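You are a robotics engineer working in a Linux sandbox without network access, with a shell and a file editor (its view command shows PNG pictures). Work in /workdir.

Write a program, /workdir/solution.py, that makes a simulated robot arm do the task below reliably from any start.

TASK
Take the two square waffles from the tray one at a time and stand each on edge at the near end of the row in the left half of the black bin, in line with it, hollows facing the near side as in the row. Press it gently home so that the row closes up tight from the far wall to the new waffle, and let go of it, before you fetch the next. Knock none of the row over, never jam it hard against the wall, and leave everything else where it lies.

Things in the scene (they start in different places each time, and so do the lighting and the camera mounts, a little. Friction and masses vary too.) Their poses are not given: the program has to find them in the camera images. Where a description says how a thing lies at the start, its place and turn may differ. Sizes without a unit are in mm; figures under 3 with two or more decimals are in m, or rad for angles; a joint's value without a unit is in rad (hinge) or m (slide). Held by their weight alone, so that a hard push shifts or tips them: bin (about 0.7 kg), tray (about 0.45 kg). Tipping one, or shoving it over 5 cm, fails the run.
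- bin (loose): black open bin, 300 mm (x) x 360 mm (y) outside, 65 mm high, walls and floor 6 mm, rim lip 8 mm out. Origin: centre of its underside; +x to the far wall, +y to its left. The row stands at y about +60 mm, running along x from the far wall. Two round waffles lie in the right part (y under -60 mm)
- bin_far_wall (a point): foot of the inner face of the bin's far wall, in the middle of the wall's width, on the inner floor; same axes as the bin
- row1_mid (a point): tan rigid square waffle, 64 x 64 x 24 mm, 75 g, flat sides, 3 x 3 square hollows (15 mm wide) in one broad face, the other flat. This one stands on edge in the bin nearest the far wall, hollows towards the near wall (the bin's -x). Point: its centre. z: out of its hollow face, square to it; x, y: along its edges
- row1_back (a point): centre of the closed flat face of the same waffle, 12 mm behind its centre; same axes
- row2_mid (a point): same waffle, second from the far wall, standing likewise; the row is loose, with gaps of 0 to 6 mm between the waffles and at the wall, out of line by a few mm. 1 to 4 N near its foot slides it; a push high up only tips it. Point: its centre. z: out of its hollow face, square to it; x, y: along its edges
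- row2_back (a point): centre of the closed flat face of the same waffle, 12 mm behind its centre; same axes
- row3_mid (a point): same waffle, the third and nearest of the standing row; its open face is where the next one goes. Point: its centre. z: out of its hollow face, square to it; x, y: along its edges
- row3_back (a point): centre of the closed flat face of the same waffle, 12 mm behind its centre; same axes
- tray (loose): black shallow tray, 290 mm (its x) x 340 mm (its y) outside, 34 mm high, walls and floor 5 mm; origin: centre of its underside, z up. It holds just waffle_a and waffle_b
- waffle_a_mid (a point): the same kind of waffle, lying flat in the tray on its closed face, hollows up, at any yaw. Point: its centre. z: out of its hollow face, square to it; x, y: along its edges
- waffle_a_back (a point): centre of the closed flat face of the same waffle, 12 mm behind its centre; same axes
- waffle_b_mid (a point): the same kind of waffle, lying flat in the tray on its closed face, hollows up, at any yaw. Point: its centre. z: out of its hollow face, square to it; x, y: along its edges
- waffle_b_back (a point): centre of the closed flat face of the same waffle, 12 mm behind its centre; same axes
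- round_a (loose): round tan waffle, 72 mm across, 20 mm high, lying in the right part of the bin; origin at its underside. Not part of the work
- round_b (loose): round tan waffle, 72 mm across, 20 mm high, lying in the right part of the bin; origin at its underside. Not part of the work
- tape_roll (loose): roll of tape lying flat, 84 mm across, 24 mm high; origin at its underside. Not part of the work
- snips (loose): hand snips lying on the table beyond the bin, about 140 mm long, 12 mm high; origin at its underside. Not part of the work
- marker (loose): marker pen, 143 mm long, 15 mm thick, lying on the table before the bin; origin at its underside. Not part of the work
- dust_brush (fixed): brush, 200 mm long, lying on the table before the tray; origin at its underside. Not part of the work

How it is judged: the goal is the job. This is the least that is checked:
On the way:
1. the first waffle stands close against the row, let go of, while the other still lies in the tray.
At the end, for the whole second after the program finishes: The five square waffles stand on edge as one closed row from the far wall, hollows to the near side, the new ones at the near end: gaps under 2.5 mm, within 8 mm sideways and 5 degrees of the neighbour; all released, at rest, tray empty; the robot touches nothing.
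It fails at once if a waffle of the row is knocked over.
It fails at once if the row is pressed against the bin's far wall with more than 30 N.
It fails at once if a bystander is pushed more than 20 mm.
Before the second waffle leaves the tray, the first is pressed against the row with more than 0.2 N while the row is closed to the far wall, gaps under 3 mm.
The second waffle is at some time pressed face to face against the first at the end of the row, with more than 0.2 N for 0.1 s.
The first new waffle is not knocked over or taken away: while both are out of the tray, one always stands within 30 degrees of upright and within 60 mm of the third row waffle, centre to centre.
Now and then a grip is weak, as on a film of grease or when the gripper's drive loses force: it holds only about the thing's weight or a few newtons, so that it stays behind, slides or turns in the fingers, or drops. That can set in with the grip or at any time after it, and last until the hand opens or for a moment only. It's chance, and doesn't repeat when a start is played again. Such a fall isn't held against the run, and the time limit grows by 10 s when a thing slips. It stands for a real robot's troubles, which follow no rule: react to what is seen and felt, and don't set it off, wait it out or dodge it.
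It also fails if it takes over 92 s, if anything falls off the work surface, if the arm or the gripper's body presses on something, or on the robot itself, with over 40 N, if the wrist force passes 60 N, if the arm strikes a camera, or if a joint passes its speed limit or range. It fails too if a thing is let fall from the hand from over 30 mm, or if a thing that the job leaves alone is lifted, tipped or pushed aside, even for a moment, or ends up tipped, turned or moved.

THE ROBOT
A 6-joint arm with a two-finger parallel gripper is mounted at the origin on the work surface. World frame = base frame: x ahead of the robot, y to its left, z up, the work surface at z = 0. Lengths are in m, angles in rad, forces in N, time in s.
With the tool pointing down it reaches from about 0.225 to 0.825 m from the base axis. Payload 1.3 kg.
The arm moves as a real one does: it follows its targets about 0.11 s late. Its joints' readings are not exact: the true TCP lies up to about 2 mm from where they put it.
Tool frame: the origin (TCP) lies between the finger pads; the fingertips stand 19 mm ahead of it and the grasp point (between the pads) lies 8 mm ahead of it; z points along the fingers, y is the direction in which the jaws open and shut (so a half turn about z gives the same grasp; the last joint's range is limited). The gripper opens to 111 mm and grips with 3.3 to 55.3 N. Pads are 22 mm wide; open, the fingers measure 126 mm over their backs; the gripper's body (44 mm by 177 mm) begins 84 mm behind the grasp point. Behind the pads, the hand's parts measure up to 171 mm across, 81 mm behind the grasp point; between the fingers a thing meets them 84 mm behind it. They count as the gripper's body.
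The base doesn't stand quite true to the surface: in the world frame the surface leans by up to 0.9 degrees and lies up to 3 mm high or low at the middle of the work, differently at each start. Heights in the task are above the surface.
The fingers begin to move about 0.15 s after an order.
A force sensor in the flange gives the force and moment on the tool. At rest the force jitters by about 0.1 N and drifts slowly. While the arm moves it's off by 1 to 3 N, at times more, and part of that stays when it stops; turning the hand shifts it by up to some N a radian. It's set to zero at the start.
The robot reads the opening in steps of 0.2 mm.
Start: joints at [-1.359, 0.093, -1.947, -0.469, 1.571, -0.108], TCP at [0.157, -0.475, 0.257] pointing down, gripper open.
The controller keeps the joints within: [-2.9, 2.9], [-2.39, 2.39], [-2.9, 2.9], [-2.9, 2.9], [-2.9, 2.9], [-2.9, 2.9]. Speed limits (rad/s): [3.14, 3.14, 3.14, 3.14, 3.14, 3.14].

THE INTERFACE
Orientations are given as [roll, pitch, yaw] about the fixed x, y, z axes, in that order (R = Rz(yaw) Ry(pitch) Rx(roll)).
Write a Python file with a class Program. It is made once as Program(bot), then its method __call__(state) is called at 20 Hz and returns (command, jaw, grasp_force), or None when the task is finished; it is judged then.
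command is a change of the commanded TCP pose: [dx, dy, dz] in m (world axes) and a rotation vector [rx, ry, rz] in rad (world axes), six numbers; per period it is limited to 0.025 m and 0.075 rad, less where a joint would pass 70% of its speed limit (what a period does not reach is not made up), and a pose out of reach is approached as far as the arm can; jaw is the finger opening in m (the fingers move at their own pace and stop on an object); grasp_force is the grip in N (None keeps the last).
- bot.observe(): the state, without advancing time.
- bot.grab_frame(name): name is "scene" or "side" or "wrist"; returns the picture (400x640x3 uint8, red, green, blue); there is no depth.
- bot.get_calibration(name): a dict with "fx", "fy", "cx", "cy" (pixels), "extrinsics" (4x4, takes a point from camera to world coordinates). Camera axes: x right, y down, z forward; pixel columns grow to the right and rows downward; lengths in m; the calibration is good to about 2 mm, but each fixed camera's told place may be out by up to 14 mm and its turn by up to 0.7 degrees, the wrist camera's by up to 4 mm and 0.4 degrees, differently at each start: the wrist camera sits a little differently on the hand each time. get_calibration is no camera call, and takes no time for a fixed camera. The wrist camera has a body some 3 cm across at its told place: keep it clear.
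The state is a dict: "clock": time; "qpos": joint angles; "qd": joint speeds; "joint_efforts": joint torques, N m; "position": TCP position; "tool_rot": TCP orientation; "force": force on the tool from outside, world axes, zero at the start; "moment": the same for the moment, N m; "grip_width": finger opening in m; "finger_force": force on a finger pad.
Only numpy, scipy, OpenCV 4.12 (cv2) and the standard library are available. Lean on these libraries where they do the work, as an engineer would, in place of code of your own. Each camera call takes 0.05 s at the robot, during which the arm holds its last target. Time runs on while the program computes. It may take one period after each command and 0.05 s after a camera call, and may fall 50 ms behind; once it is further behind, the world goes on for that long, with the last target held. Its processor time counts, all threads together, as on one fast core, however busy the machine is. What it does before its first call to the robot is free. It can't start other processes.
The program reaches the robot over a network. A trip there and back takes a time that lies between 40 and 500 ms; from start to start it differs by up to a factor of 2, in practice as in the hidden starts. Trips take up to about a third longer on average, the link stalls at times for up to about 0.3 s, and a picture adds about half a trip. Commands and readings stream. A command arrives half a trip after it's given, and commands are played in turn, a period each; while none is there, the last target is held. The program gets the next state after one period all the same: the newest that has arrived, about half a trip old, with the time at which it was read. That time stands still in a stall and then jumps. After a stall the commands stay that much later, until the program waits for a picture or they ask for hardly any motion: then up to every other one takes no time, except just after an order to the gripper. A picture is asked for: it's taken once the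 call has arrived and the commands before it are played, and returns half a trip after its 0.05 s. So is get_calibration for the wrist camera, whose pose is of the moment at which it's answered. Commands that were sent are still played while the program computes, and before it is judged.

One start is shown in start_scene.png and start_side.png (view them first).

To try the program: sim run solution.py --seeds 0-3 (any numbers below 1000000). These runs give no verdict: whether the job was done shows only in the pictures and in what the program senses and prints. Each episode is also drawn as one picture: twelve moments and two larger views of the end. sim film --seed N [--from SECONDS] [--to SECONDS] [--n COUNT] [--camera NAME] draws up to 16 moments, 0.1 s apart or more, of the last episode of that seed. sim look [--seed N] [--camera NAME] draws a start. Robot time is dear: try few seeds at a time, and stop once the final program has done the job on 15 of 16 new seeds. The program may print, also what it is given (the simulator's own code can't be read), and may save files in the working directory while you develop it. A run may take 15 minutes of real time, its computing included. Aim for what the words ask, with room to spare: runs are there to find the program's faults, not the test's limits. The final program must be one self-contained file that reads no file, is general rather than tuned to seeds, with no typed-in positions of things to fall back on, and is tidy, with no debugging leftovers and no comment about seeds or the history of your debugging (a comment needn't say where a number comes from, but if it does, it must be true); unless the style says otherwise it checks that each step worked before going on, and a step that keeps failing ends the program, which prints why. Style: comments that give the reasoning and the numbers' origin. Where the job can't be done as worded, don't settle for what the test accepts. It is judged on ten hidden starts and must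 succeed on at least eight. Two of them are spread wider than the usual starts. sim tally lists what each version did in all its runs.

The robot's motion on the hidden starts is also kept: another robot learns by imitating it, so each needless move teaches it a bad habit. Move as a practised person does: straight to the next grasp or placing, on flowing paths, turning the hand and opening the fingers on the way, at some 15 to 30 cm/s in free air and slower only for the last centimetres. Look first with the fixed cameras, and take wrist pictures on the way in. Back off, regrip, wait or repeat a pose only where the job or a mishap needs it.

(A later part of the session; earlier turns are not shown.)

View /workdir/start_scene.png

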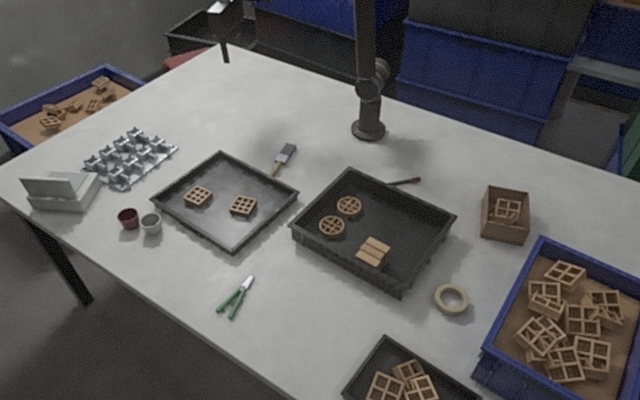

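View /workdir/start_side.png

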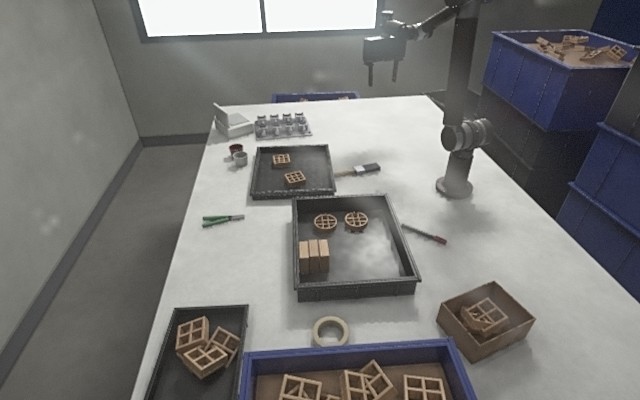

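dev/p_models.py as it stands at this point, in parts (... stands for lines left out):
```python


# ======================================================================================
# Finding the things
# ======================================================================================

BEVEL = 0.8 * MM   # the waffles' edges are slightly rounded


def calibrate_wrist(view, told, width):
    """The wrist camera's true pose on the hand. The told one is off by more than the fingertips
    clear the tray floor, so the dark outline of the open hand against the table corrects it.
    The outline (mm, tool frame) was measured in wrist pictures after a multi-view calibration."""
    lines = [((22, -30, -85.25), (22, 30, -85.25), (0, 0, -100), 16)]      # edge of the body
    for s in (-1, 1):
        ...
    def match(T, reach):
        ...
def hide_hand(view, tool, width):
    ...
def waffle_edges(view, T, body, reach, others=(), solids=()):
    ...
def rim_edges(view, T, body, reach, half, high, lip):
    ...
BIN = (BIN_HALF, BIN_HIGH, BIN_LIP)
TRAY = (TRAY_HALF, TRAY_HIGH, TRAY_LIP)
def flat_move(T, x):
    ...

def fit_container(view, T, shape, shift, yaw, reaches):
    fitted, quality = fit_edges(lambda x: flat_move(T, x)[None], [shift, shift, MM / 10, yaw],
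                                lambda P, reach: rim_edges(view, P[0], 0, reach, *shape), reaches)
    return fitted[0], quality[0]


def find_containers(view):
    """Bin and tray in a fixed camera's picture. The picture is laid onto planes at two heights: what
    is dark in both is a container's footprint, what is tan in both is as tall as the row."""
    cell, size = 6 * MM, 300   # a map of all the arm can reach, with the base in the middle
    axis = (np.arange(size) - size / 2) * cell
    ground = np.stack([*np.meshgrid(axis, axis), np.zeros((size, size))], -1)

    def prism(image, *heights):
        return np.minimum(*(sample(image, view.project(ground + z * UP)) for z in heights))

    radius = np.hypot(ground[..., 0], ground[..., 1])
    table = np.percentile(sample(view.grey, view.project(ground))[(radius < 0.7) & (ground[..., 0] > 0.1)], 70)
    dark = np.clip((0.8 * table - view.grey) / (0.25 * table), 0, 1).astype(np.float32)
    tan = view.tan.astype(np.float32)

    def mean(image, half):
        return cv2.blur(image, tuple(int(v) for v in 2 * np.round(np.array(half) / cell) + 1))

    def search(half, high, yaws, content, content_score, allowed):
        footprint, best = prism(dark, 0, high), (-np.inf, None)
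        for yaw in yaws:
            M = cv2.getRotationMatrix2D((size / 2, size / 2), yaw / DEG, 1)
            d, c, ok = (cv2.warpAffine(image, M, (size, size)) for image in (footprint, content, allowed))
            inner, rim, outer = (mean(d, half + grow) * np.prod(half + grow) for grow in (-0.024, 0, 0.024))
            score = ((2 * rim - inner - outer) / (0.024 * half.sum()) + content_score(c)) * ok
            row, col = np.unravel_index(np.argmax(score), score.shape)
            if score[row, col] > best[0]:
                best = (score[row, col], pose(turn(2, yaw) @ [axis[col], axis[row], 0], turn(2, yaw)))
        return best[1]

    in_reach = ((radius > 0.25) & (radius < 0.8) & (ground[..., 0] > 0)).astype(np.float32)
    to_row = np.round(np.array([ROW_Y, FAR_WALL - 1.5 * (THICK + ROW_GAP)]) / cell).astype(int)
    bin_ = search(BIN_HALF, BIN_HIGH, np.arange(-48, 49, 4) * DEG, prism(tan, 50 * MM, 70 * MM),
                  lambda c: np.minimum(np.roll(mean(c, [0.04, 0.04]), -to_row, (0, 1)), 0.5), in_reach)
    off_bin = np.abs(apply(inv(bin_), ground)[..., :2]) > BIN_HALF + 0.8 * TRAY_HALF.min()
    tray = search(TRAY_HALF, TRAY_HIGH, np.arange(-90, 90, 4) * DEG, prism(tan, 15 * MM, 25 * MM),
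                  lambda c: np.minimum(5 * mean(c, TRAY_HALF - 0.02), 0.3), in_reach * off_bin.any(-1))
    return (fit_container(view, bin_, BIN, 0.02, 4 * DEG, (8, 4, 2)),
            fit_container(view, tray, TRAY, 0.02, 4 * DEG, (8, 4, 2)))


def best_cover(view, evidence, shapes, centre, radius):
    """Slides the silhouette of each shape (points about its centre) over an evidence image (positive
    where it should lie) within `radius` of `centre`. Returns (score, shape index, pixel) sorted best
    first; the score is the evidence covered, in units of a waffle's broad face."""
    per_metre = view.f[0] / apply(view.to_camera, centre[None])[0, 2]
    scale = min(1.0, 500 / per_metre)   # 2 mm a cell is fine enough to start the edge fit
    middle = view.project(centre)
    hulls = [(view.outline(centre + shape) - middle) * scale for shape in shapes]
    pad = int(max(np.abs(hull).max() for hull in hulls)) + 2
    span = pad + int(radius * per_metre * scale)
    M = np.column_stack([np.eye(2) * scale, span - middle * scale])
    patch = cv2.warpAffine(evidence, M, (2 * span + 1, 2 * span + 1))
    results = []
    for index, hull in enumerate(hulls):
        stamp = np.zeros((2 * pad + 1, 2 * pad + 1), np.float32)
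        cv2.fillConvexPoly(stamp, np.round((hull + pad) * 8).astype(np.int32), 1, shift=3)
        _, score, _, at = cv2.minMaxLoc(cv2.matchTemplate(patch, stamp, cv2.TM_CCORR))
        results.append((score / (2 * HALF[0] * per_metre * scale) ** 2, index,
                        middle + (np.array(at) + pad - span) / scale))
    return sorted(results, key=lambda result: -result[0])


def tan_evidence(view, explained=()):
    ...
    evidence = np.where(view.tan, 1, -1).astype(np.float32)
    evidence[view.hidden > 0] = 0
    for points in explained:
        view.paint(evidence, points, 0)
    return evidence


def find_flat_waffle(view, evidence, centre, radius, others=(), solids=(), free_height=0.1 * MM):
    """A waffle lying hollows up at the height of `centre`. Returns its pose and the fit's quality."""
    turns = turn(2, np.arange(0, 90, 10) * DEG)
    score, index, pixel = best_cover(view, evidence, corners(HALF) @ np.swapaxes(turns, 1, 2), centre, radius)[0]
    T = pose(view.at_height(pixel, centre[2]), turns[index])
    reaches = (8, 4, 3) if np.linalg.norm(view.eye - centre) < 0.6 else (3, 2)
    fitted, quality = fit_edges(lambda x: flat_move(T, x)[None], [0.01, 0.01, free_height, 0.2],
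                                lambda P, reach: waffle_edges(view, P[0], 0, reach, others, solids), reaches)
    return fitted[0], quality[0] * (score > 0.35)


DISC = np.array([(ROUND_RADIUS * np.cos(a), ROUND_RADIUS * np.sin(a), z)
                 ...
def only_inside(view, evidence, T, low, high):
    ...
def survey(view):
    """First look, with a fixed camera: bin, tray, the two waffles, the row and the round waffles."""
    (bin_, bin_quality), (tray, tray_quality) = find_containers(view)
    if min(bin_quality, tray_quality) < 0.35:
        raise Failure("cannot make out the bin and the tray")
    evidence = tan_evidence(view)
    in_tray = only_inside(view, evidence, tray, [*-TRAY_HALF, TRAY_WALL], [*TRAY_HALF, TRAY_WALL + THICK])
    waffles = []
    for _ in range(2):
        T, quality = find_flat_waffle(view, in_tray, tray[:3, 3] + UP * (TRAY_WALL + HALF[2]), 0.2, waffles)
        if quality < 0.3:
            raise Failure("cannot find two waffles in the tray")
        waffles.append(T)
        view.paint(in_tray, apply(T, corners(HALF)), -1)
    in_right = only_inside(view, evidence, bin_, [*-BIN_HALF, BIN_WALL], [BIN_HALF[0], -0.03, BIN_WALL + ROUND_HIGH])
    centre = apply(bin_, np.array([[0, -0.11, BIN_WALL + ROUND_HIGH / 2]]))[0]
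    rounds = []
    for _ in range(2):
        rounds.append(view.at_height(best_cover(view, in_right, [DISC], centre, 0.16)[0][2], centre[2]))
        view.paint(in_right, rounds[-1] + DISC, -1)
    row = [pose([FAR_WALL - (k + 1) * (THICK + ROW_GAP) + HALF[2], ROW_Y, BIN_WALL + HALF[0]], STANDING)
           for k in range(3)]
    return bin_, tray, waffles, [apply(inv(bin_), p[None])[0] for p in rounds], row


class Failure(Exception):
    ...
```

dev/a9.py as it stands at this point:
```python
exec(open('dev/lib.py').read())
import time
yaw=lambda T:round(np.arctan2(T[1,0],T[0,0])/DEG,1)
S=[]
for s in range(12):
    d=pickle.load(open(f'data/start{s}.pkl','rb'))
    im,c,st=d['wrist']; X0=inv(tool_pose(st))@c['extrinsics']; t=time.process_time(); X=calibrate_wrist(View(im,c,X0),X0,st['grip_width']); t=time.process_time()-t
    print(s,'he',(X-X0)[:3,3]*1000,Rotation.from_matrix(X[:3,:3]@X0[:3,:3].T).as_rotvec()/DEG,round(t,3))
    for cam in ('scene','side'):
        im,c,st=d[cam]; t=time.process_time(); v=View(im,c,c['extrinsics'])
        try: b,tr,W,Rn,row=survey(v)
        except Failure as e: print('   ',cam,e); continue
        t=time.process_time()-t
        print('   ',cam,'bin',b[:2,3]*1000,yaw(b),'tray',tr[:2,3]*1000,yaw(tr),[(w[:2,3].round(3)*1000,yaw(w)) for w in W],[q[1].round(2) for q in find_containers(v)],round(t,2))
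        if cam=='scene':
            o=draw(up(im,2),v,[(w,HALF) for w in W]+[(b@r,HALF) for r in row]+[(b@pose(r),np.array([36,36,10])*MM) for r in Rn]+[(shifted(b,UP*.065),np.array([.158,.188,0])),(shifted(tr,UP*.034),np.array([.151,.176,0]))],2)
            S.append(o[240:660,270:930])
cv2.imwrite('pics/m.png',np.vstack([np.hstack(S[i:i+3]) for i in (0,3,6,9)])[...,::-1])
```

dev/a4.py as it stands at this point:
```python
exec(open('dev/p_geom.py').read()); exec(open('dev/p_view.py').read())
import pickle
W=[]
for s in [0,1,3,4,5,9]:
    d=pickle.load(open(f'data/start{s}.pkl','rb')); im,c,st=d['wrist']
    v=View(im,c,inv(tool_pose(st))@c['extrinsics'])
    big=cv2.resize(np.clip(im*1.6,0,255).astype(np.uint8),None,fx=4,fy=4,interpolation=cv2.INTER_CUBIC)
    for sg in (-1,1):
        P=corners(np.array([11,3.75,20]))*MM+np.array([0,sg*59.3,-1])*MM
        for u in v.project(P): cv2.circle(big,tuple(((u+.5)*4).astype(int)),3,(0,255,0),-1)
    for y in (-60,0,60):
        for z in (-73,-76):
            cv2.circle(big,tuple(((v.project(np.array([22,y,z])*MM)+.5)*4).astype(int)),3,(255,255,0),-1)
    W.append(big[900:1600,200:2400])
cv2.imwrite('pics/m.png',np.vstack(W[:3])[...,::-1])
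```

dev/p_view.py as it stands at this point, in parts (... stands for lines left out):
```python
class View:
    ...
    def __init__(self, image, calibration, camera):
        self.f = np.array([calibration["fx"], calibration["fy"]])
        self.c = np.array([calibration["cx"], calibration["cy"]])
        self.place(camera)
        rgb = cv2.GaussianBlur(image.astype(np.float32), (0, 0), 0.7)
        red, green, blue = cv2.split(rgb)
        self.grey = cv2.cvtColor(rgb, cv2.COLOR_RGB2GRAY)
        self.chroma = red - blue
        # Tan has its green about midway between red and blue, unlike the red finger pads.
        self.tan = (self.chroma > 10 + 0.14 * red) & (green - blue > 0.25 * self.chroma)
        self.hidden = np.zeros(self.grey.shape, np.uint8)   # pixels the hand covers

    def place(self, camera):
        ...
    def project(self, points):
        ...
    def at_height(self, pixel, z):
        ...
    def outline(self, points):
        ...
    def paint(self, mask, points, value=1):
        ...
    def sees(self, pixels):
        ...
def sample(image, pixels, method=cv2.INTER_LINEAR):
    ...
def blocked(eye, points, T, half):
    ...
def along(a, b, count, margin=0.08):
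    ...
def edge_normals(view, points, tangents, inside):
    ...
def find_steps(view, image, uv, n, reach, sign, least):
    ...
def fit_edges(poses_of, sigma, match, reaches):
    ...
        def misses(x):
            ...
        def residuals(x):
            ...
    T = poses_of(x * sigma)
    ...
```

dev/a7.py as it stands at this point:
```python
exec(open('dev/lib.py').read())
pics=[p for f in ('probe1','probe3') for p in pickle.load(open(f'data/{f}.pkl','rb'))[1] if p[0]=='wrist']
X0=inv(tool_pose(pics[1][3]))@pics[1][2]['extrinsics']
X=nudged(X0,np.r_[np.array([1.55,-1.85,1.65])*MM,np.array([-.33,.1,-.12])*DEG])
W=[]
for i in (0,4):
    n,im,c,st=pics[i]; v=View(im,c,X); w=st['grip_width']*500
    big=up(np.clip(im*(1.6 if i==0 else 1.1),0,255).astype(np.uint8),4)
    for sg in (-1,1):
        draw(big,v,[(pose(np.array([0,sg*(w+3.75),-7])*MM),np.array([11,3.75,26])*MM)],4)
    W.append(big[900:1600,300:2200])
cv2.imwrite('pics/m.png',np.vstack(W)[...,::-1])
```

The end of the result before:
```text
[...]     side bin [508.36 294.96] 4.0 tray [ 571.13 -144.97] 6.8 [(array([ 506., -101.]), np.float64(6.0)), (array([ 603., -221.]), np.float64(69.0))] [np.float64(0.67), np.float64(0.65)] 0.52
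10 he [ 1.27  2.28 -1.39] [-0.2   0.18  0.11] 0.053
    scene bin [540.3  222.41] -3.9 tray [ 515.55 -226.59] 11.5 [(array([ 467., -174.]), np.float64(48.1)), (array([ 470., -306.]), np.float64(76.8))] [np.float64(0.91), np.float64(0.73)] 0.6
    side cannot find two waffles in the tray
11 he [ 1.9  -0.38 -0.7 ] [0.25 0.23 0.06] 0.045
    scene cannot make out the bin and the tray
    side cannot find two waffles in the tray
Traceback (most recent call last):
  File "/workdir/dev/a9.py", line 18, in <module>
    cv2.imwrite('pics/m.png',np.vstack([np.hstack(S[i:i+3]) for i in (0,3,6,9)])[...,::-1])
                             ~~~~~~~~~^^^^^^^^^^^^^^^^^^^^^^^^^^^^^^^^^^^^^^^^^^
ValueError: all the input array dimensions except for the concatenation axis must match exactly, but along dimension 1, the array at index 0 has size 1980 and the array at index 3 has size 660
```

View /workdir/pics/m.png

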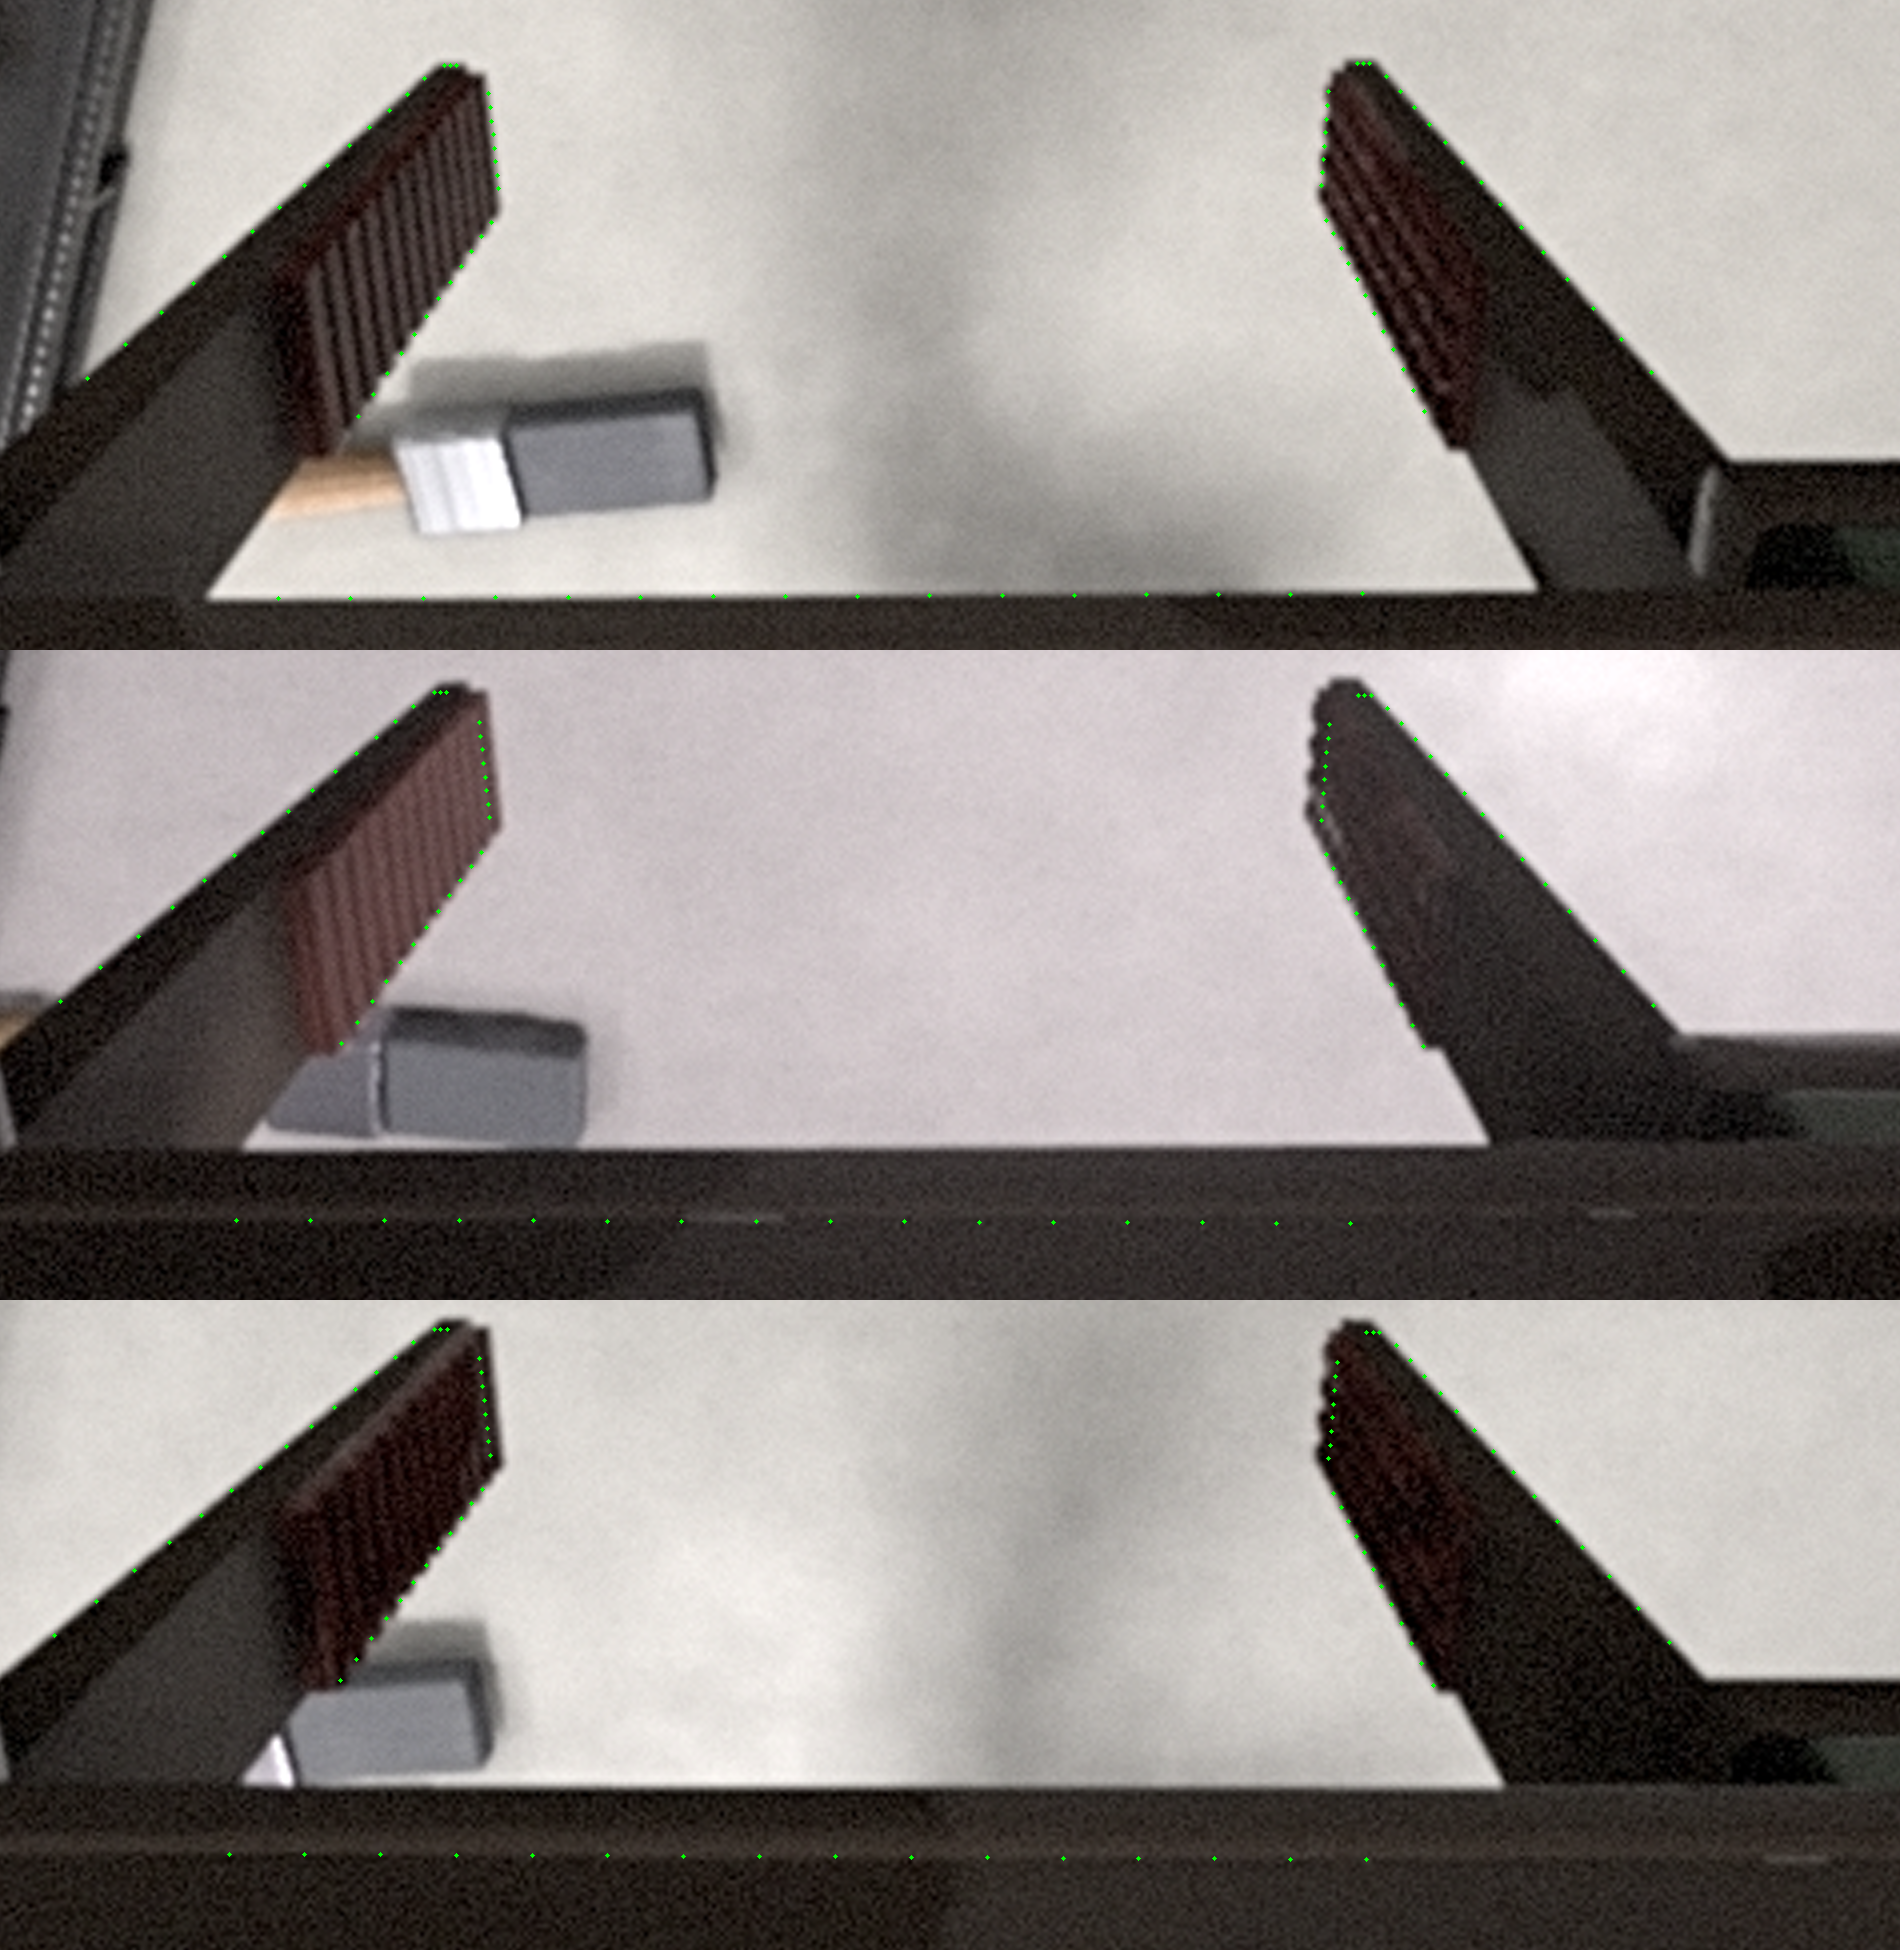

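```bash
cd /workdir; python3 - <<'E'
s=open('dev/p_models.py').read()
a=s.index('def find_containers'); b=s.index('def best_cover')
s=s[:a]+'''def find_containers(view):
    """Bin and tray in a fixed camera's picture, as rectangles of dark-to-light steps. The picture is
    laid onto level planes: a side's outline is its foot or its rim, whichever shows the clearer step.
    The row (tan at 70 mm, in its place) tells the bin from the tray, and waffles inside the tray
    tell that from other dark things."""
    cell, size = 8 * MM, 190
    middle = np.array([0.5, 0, 0])   # the map spans the half of the arm's reach that lies ahead
    axis = (np.arange(size) - size / 2) * cell
    grid = np.stack([*np.meshgrid(axis, axis), np.zeros((size, size))], -1)
    shade = np.log(cv2.GaussianBlur(view.grey, (0, 0), 1.2) + 20)
    planes = [sample(image, view.project(grid + middle + z * UP)) for image, z in
              ((shade, 0), (shade, BIN_HIGH), (shade, TRAY_HIGH), (view.tan.astype(np.float32), 70 * MM),
               (view.tan.astype(np.float32), 20 * MM))]

    def mean(image, half):
        return cv2.blur(image, tuple(int(v) for v in 2 * np.round(np.array(half) / cell) + 1))

    def at(image, offset):
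        return np.roll(image, -np.round(np.array(offset[::-1]) / cell).astype(int), (0, 1))

    def side_steps(plane):
        return [mean(np.clip(cv2.Sobel(plane, -1, 1 - k, k, scale=0.25), -0.4, 0.4), np.roll([0, 0.13], k))
                for k in (0, 1)]

    def rectangle(foot, rim, half, lip):
        return sum(np.maximum(s * at(foot[k], np.eye(2)[k] * s * half),
                              s * at(rim[k], np.eye(2)[k] * s * (half + lip)))
                   for k in (0, 1) for s in (-1, 1))

    bins, trays = [], []
    for yaw in np.arange(-45, 45, 3) * DEG:
        M = cv2.getRotationMatrix2D((size / 2, size / 2), yaw / DEG, 1)
        *shades, tall, low = (cv2.warpAffine(plane, M, (size, size)) for plane in planes)
        foot, bin_rim, tray_rim = map(side_steps, shades)
        centres = (grid.reshape(-1, 3) @ turn(2, yaw).T + middle).reshape(grid.shape)
        in_reach = centres[..., 0] ** 2 + centres[..., 1] ** 2 < 0.8 ** 2
        row = at(mean(tall, [0.035, 0.035]), [FAR_WALL - 1.5 * (THICK + ROW_GAP), ROW_Y])
        bins.append(((rectangle(foot, bin_rim, BIN_HALF, BIN_LIP) + np.minimum(row, 0.6)) * in_reach, centres, yaw))
        filled = np.minimum(4 * mean(low, [0.13, 0.13]), 0.4)
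        for half, extra in ((TRAY_HALF, 0), (TRAY_HALF[::-1], np.pi / 2)):
            trays.append(((rectangle(foot, tray_rim, half, TRAY_LIP) + filled) * in_reach, centres, yaw + extra))

    def best(options, shape):
        score, centres, yaw = max(options, key=lambda option: option[0].max())
        T = pose(centres.reshape(-1, 3)[score.argmax()], turn(2, yaw))
        return fit_container(view, T, shape, 0.02, 4 * DEG, (6, 3, 2))

    bin_ = best(bins, BIN)
    apart = BIN_HALF[0] + TRAY_HALF[0]
    tray = best([(score * (np.sum((centres - bin_[0][:3, 3]) ** 2, -1) > apart ** 2), centres, yaw)
                 for score, centres, yaw in trays], TRAY)
    return bin_, tray


'''+s[b:]
a=s.index('def find_flat_waffle'); b=s.index('DISC =')
s=s[:a]+'''def grid_contrast(view, T):
    """How strongly the +z face of each pose in T shows the 3 x 3 hollows: the Fourier amplitude of the
    brightness at their pitch along both edges, relative to the mean brightness."""
    t = (np.arange(24) - 11.5) * HOLLOW_PITCH / 8
    face = np.stack([*np.meshgrid(t, t), np.full((24, 24), HALF[2])], -1).reshape(-1, 3)
    pixels = view.project(apply(T, face))
    seen = view.sees(pixels) + 1e-9
    grey = sample(view.grey, pixels)
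    level = np.sum(grey * seen, 1, keepdims=True) / seen.sum(1, keepdims=True)
    waves = np.exp(2j * np.pi * face[:, :2] / HOLLOW_PITCH)
    return np.abs((grey / (level + 1) - 1) * seen @ waves).sum(1) / seen.sum(1)


def find_flat_waffle(view, evidence, centre, radius):
    """Rough pose of a waffle lying hollows up at the height of `centre`, or None. The silhouette
    gives its place; the hollows give its turn, even where it is only some 25 pixels wide."""
    turns = turn(2, np.arange(0, 90, 15) * DEG)
    score, _, pixel = best_cover(view, evidence, corners(HALF) @ np.swapaxes(turns, 1, 2), centre, radius)[0]
    T = pose(view.at_height(pixel, centre[2]), turn(2, np.arange(0, 90, 2) * DEG))
    return T[np.argmax(grid_contrast(view, T))] if score > 0.2 else None


'''+s[b:]
s=s.replace("""        T, quality = find_flat_waffle(view, in_tray, tray[:3, 3] + UP * (TRAY_WALL + HALF[2]), 0.2, waffles)
        if quality < 0.3:""","""        T = find_flat_waffle(view, in_tray, tray[:3, 3] + UP * (TRAY_WALL + HALF[2]), 0.2)
        if T is None:""")
s=s.replace("slightly rounded\n","slightly rounded\nHOLLOW_PITCH = 19.6 * MM   # three 15 mm hollows between four equal ribs\n",1)
s=s.replace("< 0.35:\n        raise Failure(\"cannot make","< 0.15:\n        raise Failure(\"cannot make")
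open('dev/p_models.py','w').write(s)
E
sed -i 's/^cv2.imwrite/S+=[S[0]*0]*(12-len(S))\ncv2.imwrite/; s/^yaw=.*/np.set_printoptions(legacy="1.25")\n&/' dev/a9.py; python3 dev/a9.py | grep -v he
```

View /workdir/pics/m.png

```text
    scene bin [436.49 180.03] -5.4 tray [ 508.97 -223.08] -2.2 [(array([ 536., -134.]), 68.0), (array([ 434., -307.]), 16.0)] [0.79, 0.77] 0.4
    side bin [460.05 211.29] -5.0 tray [ 526.29 -188.29] -1.3 [(array([ 554., -118.]), 72.0), (array([ 457., -279.]), 40.0)] [0.42, 0.58] 0.43
    scene bin [556.53 249.12] 5.4 tray [ 550.18 -202.28] 5.2 [(array([ 583., -147.]), 6.0), (array([ 573., -263.]), 80.0)] [0.68, 0.72] 0.41
    side bin [539.07 257.31] 5.0 tray [ 534.57 -268.38] 5.0 [(array([ 563., -169.]), 4.0), (array([ 555., -272.]), 80.0)] [0.6, 0.39] 0.39
    scene bin [476.14 143.37] -4.4 tray [ 564.12 -233.06] -3.4 [(array([ 483., -160.]), 6.0), (array([ 493., -319.]), 62.0)] [0.5, 0.5] 0.44
    side bin [495.26 168.1 ] -2.7 tray [ 570.44 -220.72] -2.7 [(array([ 500., -153.]), 6.0), (array([ 501., -312.]), 34.0)] [0.4, 0.45] 0.41
    scene bin [555.88 215.73] -1.4 tray [ 587.25 -195.4 ] -11.9 [(array([ 584., -126.]), 46.0), (array([ 511., -245.]), 66.0)] [0.57, 0.67] 0.4
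    side bin [551.29 210.31] -1.6 tray [ 562.16 -268.94] -12.5 [(array([ 576., -142.]), 10.0), (array([ 500., -260.]), 38.0)] [0.8, 0.67] 0.38
    scene bin [499.7  146.75] -4.6 tray [ 544.19 -267.82] -3.9 [(array([ 560., -310.]), 2.0), (array([ 491., -174.]), 14.0)] [0.66, 0.65] 0.4
    scene bin [475.99 247.38] -0.8 tray [ 591.05 -227.51] -3.9 [(array([ 562., -130.]), 16.0), (array([ 547., -309.]), 66.0)] [0.97, 0.93] 0.37
    side bin [478.39 262.03] -1.1 tray [ 586.6  -186.12] -5.1 [(array([ 564., -111.]), 12.0), (array([ 549., -274.]), 6.0)] [0.92, 0.57] 0.45
    scene bin [517.45 193.77] -0.7 tray [ 595.56 -254.95] -16.1 [(array([ 642., -191.]), 50.0), (array([ 609., -368.]), 54.0)] [0.99, 0.93] 0.38
    side bin [506.88 214.68] -1.8 tray [ 559.05 -308.07] -17.4 [(array([ 625., -185.]), 82.0), (array([ 590., -365.]), 58.0)] [0.83, 0.56] 0.38
    scene bin [534.5  165.74] -3.0 tray [ 461.63 -276.93] 9.9 [(array([ 388., -207.]), 74.0), (array([ 407., -373.]), 80.0)] [0.95, 0.66] 0.41
    scene bin [494.45 285.87] 3.1 tray [ 557.87 -170.59] 6.4 [(array([ 595., -249.]), 60.0), (array([ 495., -127.]), 18.0)] [0.96, 0.75] 0.39
    side bin [507.19 312.35] 4.0 tray [ 568.72 -124.57] 6.8 [(array([ 506., -100.]), 48.0), (array([ 603., -217.]), 68.0)] [0.65, 0.67] 0.36
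    scene bin [540.37 222.43] -3.8 tray [ 515.55 -226.59] 11.5 [(array([ 472., -172.]), 44.0), (array([ 469., -308.]), 82.0)] [0.9, 0.71] 0.39
    scene bin [474.98 153.06] -5.2 tray [ 552.66 -284.13] -6.9 [(array([ 482., -214.]), 4.0), (array([ 508., -360.]), 78.0)] [0.79, 0.98] 0.35
```

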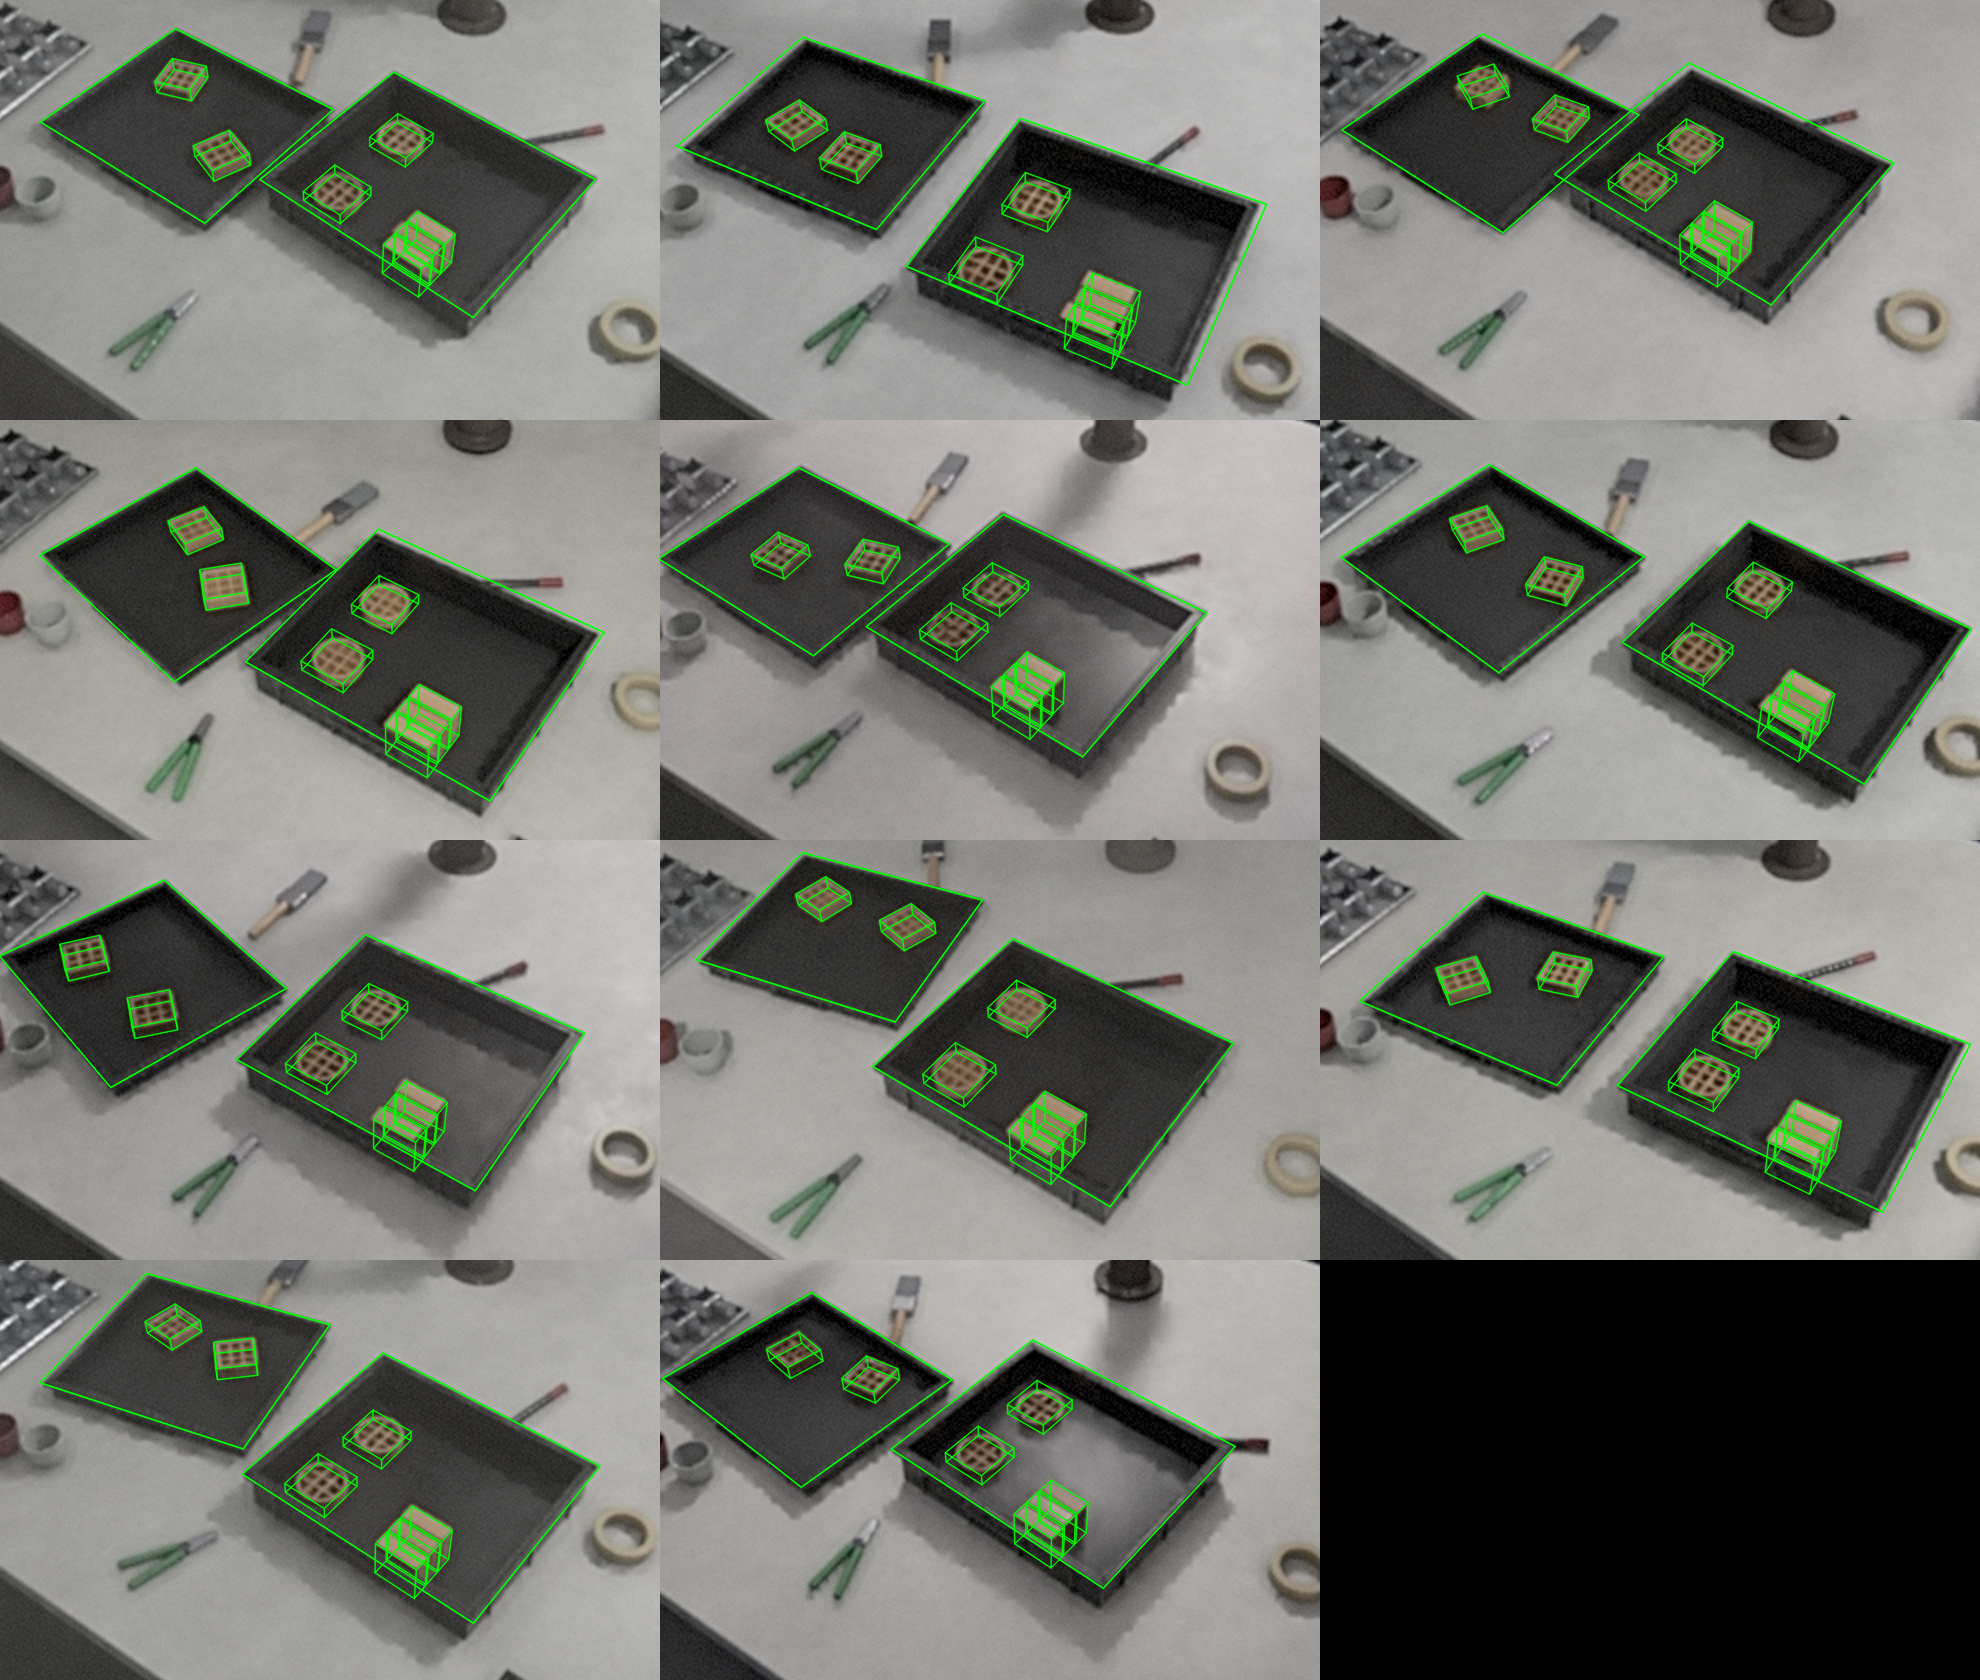

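```bash
cd /workdir; python3 - <<'E'
s=open('dev/p_models.py').read()
s=s.replace('''    def rectangle(foot, rim, half, lip):
        return sum(np.maximum(s * at(foot[k], np.eye(2)[k] * s * half),
                              s * at(rim[k], np.eye(2)[k] * s * (half + lip)))
                   for k in (0, 1) for s in (-1, 1))
''','''    def rectangle(eye, foot, rim, half, lip):
        return sum(s * np.where(s * eye[..., k] > half[k] + 0.15, at(foot[k], np.eye(2)[k] * s * half),
                                at(rim[k], np.eye(2)[k] * s * (half + lip)))
                   for k in (0, 1) for s in (-1, 1))
''').replace("rectangle(foot,","rectangle(eye, foot,").replace("        in_reach = centres","        eye = (view.eye - middle) @ turn(2, yaw) - grid\n        in_reach = centres")
s=s.replace("a side's outline is its foot or its rim, whichever shows the clearer step.","a side that faces the camera shows its foot, the others their rim.")
open('dev/p_models.py','w').write(s)
s=open('dev/p_view.py').read()
s=s.replace('''        self.chroma = red - blue
''','''        # Table, bin and tray are grey and fill most of every picture: they give the light's colour.
        r, g, b = (channel[::8, ::8] + 1 for channel in (red, green, blue))
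        neutral = (g > 40) & (np.abs(r - b) < 0.15 * g)
        if neutral.any():
            red, blue = red * np.median((g / r)[neutral]), blue * np.median((g / b)[neutral])
        self.chroma = red - blue
''').replace("self.chroma > 10 + 0.14 * red","self.chroma > 7 + 0.10 * red")
open('dev/p_view.py','w').write(s)
E
cat > dev/a10.py <<'E'
exec(open('dev/lib.py').read())
S=[]
for s in range(12):
    im,c,st=pickle.load(open(f'data/start{s}.pkl','rb'))['scene']; v=View(im,c,c['extrinsics'])
    b,tr,W,Rn,row=survey(v)
    for w in W:
        T=pose(w[:3,3],turn(2,np.arange(0,90,6)*DEG)); g=grid_contrast(v,T)
        F=[fit_edges(lambda x:flat_move(t,x)[None],[.01,.01,1e-4,.2],lambda P,r:waffle_edges(v,P[0],0,r),(3,2)) for t in T[::3]]
        print(s,(g*1000).astype(int),g.argmax()*6,[(int(np.arctan2(f[0][1,0],f[0][0,0])/DEG%90),float(q[0].round(2)),int(1000*grid_contrast(v,f)[0])) for f,q in F])
        u=v.project(w[:3,3]).astype(int); sl=np.s_[u[1]-20:u[1]+20,u[0]-20:u[0]+20]
        S.append(np.vstack([up(im[sl],4),cv2.resize(np.dstack([v.tan[sl]*np.uint8(255)]*3),None,fx=4,fy=4,interpolation=0)]))
cv2.imwrite('pics/m.png',np.vstack([np.hstack(S[i:i+8]) for i in (0,8,16)])[...,::-1])
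E
python3 dev/a10.py
```

View /workdir/pics/m.png

```text
0 [16 31 32 26 22 26 30 25 15 38 73 94 89 60 23] 66 [(76, 0.95, 68), (22, 0.55, 23), (43, 0.6, 21), (64, 1.0, 90), (68, 1.0, 94)]
0 [20 50 71 72 54 30 16 30 34 29 22 23 27 25 13] 18 [(11, 0.95, 71), (17, 0.95, 70), (22, 1.0, 57), (58, 0.75, 27), (73, 0.75, 32)]
1 [121 141 122  71  14  26  41  41  40  44  46  43  25  20  73] 6 [(2, 1.0, 129), (9, 1.0, 129), (18, 1.0, 66), (53, 0.4, 44), (83, 1.0, 66)]
1 [70 32 20 25 23 18 15 17 23 22 14 32 71 97 96] 78 [(80, 1.0, 96), (4, 0.8, 42), (31, 0.55, 16), (72, 0.95, 72), (77, 1.0, 91)]
2 [54 62 49 29 24 40 44 39 32 35 41 42 33 15 29] 6 [(4, 1.0, 61), (8, 1.0, 56), (17, 0.85, 24), (61, 0.55, 47), (83, 0.9, 26)]
2 [29 38 29 21 18 34 38 33 31 36 41 40 32 16 10] 60 [(2, 1.0, 31), (11, 1.0, 32), (17, 0.9, 21), (63, 0.65, 47), (87, 0.95, 20)]
3 [29 32 36 35 25 10 24 38 40 29 15 20 29 32 30] 48 [(6, 0.5, 34), (26, 0.7, 19), (39, 1.0, 33), (51, 1.0, 32), (57, 0.95, 13)]
3 [22 28 28 26 25 27 26 20  9 20 38 44 35 16  8] 66 [(77, 0.95, 17), (17, 0.6, 23), (39, 0.7, 32), (61, 1.0, 37), (68, 1.0, 36)]
4 [116 108  75  36  22  28  27  19  13  16  21  17  15  51  93] 0 [(87, 1.0, 109), (6, 0.95, 107), (33, 0.55, 28), (63, 0.55, 14), (85, 0.95, 97)]
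4 [ 57  99 122 114  79  34  15  35  39  31  24  24  26  18  18] 12 [(8, 0.95, 112), (15, 0.95, 122), (20, 0.95, 102), (61, 0.55, 23), (86, 0.75, 33)]
5 [ 39  96 134 135 100  45  15  37  42  32  23  31  42  40  15] 18 [(7, 0.95, 110), (15, 1.0, 139), (21, 0.95, 115), (55, 0.5, 29), (87, 0.85, 13)]
5 [22 29 26 22 23 29 29 20  7 36 64 75 64 37 13] 66 [(76, 0.95, 40), (10, 0.55, 28), (44, 0.75, 20), (62, 1.0, 69), (65, 1.0, 73)]
6 [ 27  30  41  45  34  21  61 115 149 145 108  55  11  24  31] 48 [(73, 0.45, 13), (30, 0.6, 32), (44, 0.9, 132), (54, 0.85, 145), (58, 0.8, 123)]
6 [ 40  36  38  47  49  33  27  71 113 131 116  77  39  25  39] 54 [(81, 0.7, 43), (25, 0.75, 48), (46, 1.0, 106), (49, 0.9, 124), (62, 0.95, 106)]
7 [ 4 17 24 24 22 23 27 30 27 15 15 29 41 37 21] 72 [(80, 1.0, 30), (2, 0.9, 15), (34, 0.5, 30), (64, 0.95, 27), (73, 1.0, 40)]
7 [18  6 17 25 25 21 20 25 29 28 19 13 20 31 30] 78 [(83, 1.0, 32), (8, 0.95, 9), (24, 0.8, 23), (66, 1.0, 13), (77, 1.0, 32)]
8 [ 22  18  27  23  16  17  24  27  13  37  89 132 145 122  72] 72 [(71, 0.95, 145), (88, 0.65, 40), (45, 0.4, 21), (68, 0.95, 146), (68, 0.95, 146)]
8 [80 49 15 21 34 34 29 26 31 36 29  7 35 73 90] 84 [(85, 0.9, 90), (6, 0.65, 43), (31, 0.7, 35), (66, 0.6, 6), (79, 0.95, 81)]
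9 [30 29 23 22 26 28 18 13 46 80 95 82 48 10 18] 60 [(74, 0.75, 25), (27, 0.6, 29), (49, 0.85, 51), (57, 1.0, 89), (63, 1.0, 85)]
9 [ 27  71 110 121 102  66  34  30  41  37  30  35  43  44  32] 18 [(9, 1.0, 89), (14, 0.95, 111), (25, 0.85, 84), (63, 0.5, 33), (79, 0.7, 42)]
10 [19 23 31 28 11 37 75 99 97 70 32 11 23 26 22] 42 [(8, 0.7, 26), (33, 0.85, 61), (38, 0.9, 89), (49, 1.0, 95), (55, 0.8, 63)]
10 [45 18  9 22 23 17 13 15 21 22 12 13 40 60 62] 84 [(86, 1.0, 52), (5, 0.8, 19), (28, 0.55, 21), (70, 0.85, 30), (74, 0.9, 43)]
11 [108 111  84  38  26  31  35  28  24  33  44  44  25  25  72] 6 [(2, 1.0, 116), (10, 0.95, 88), (19, 0.65, 26), (71, 0.7, 27), (85, 1.0, 81)]
11 [49 16 25 28 24 26 33 44 51 41 16 31 67 88 80] 78 [(83, 0.9, 79), (87, 0.85, 57), (44, 0.6, 46), (68, 0.8, 44), (75, 1.0, 77)]
```

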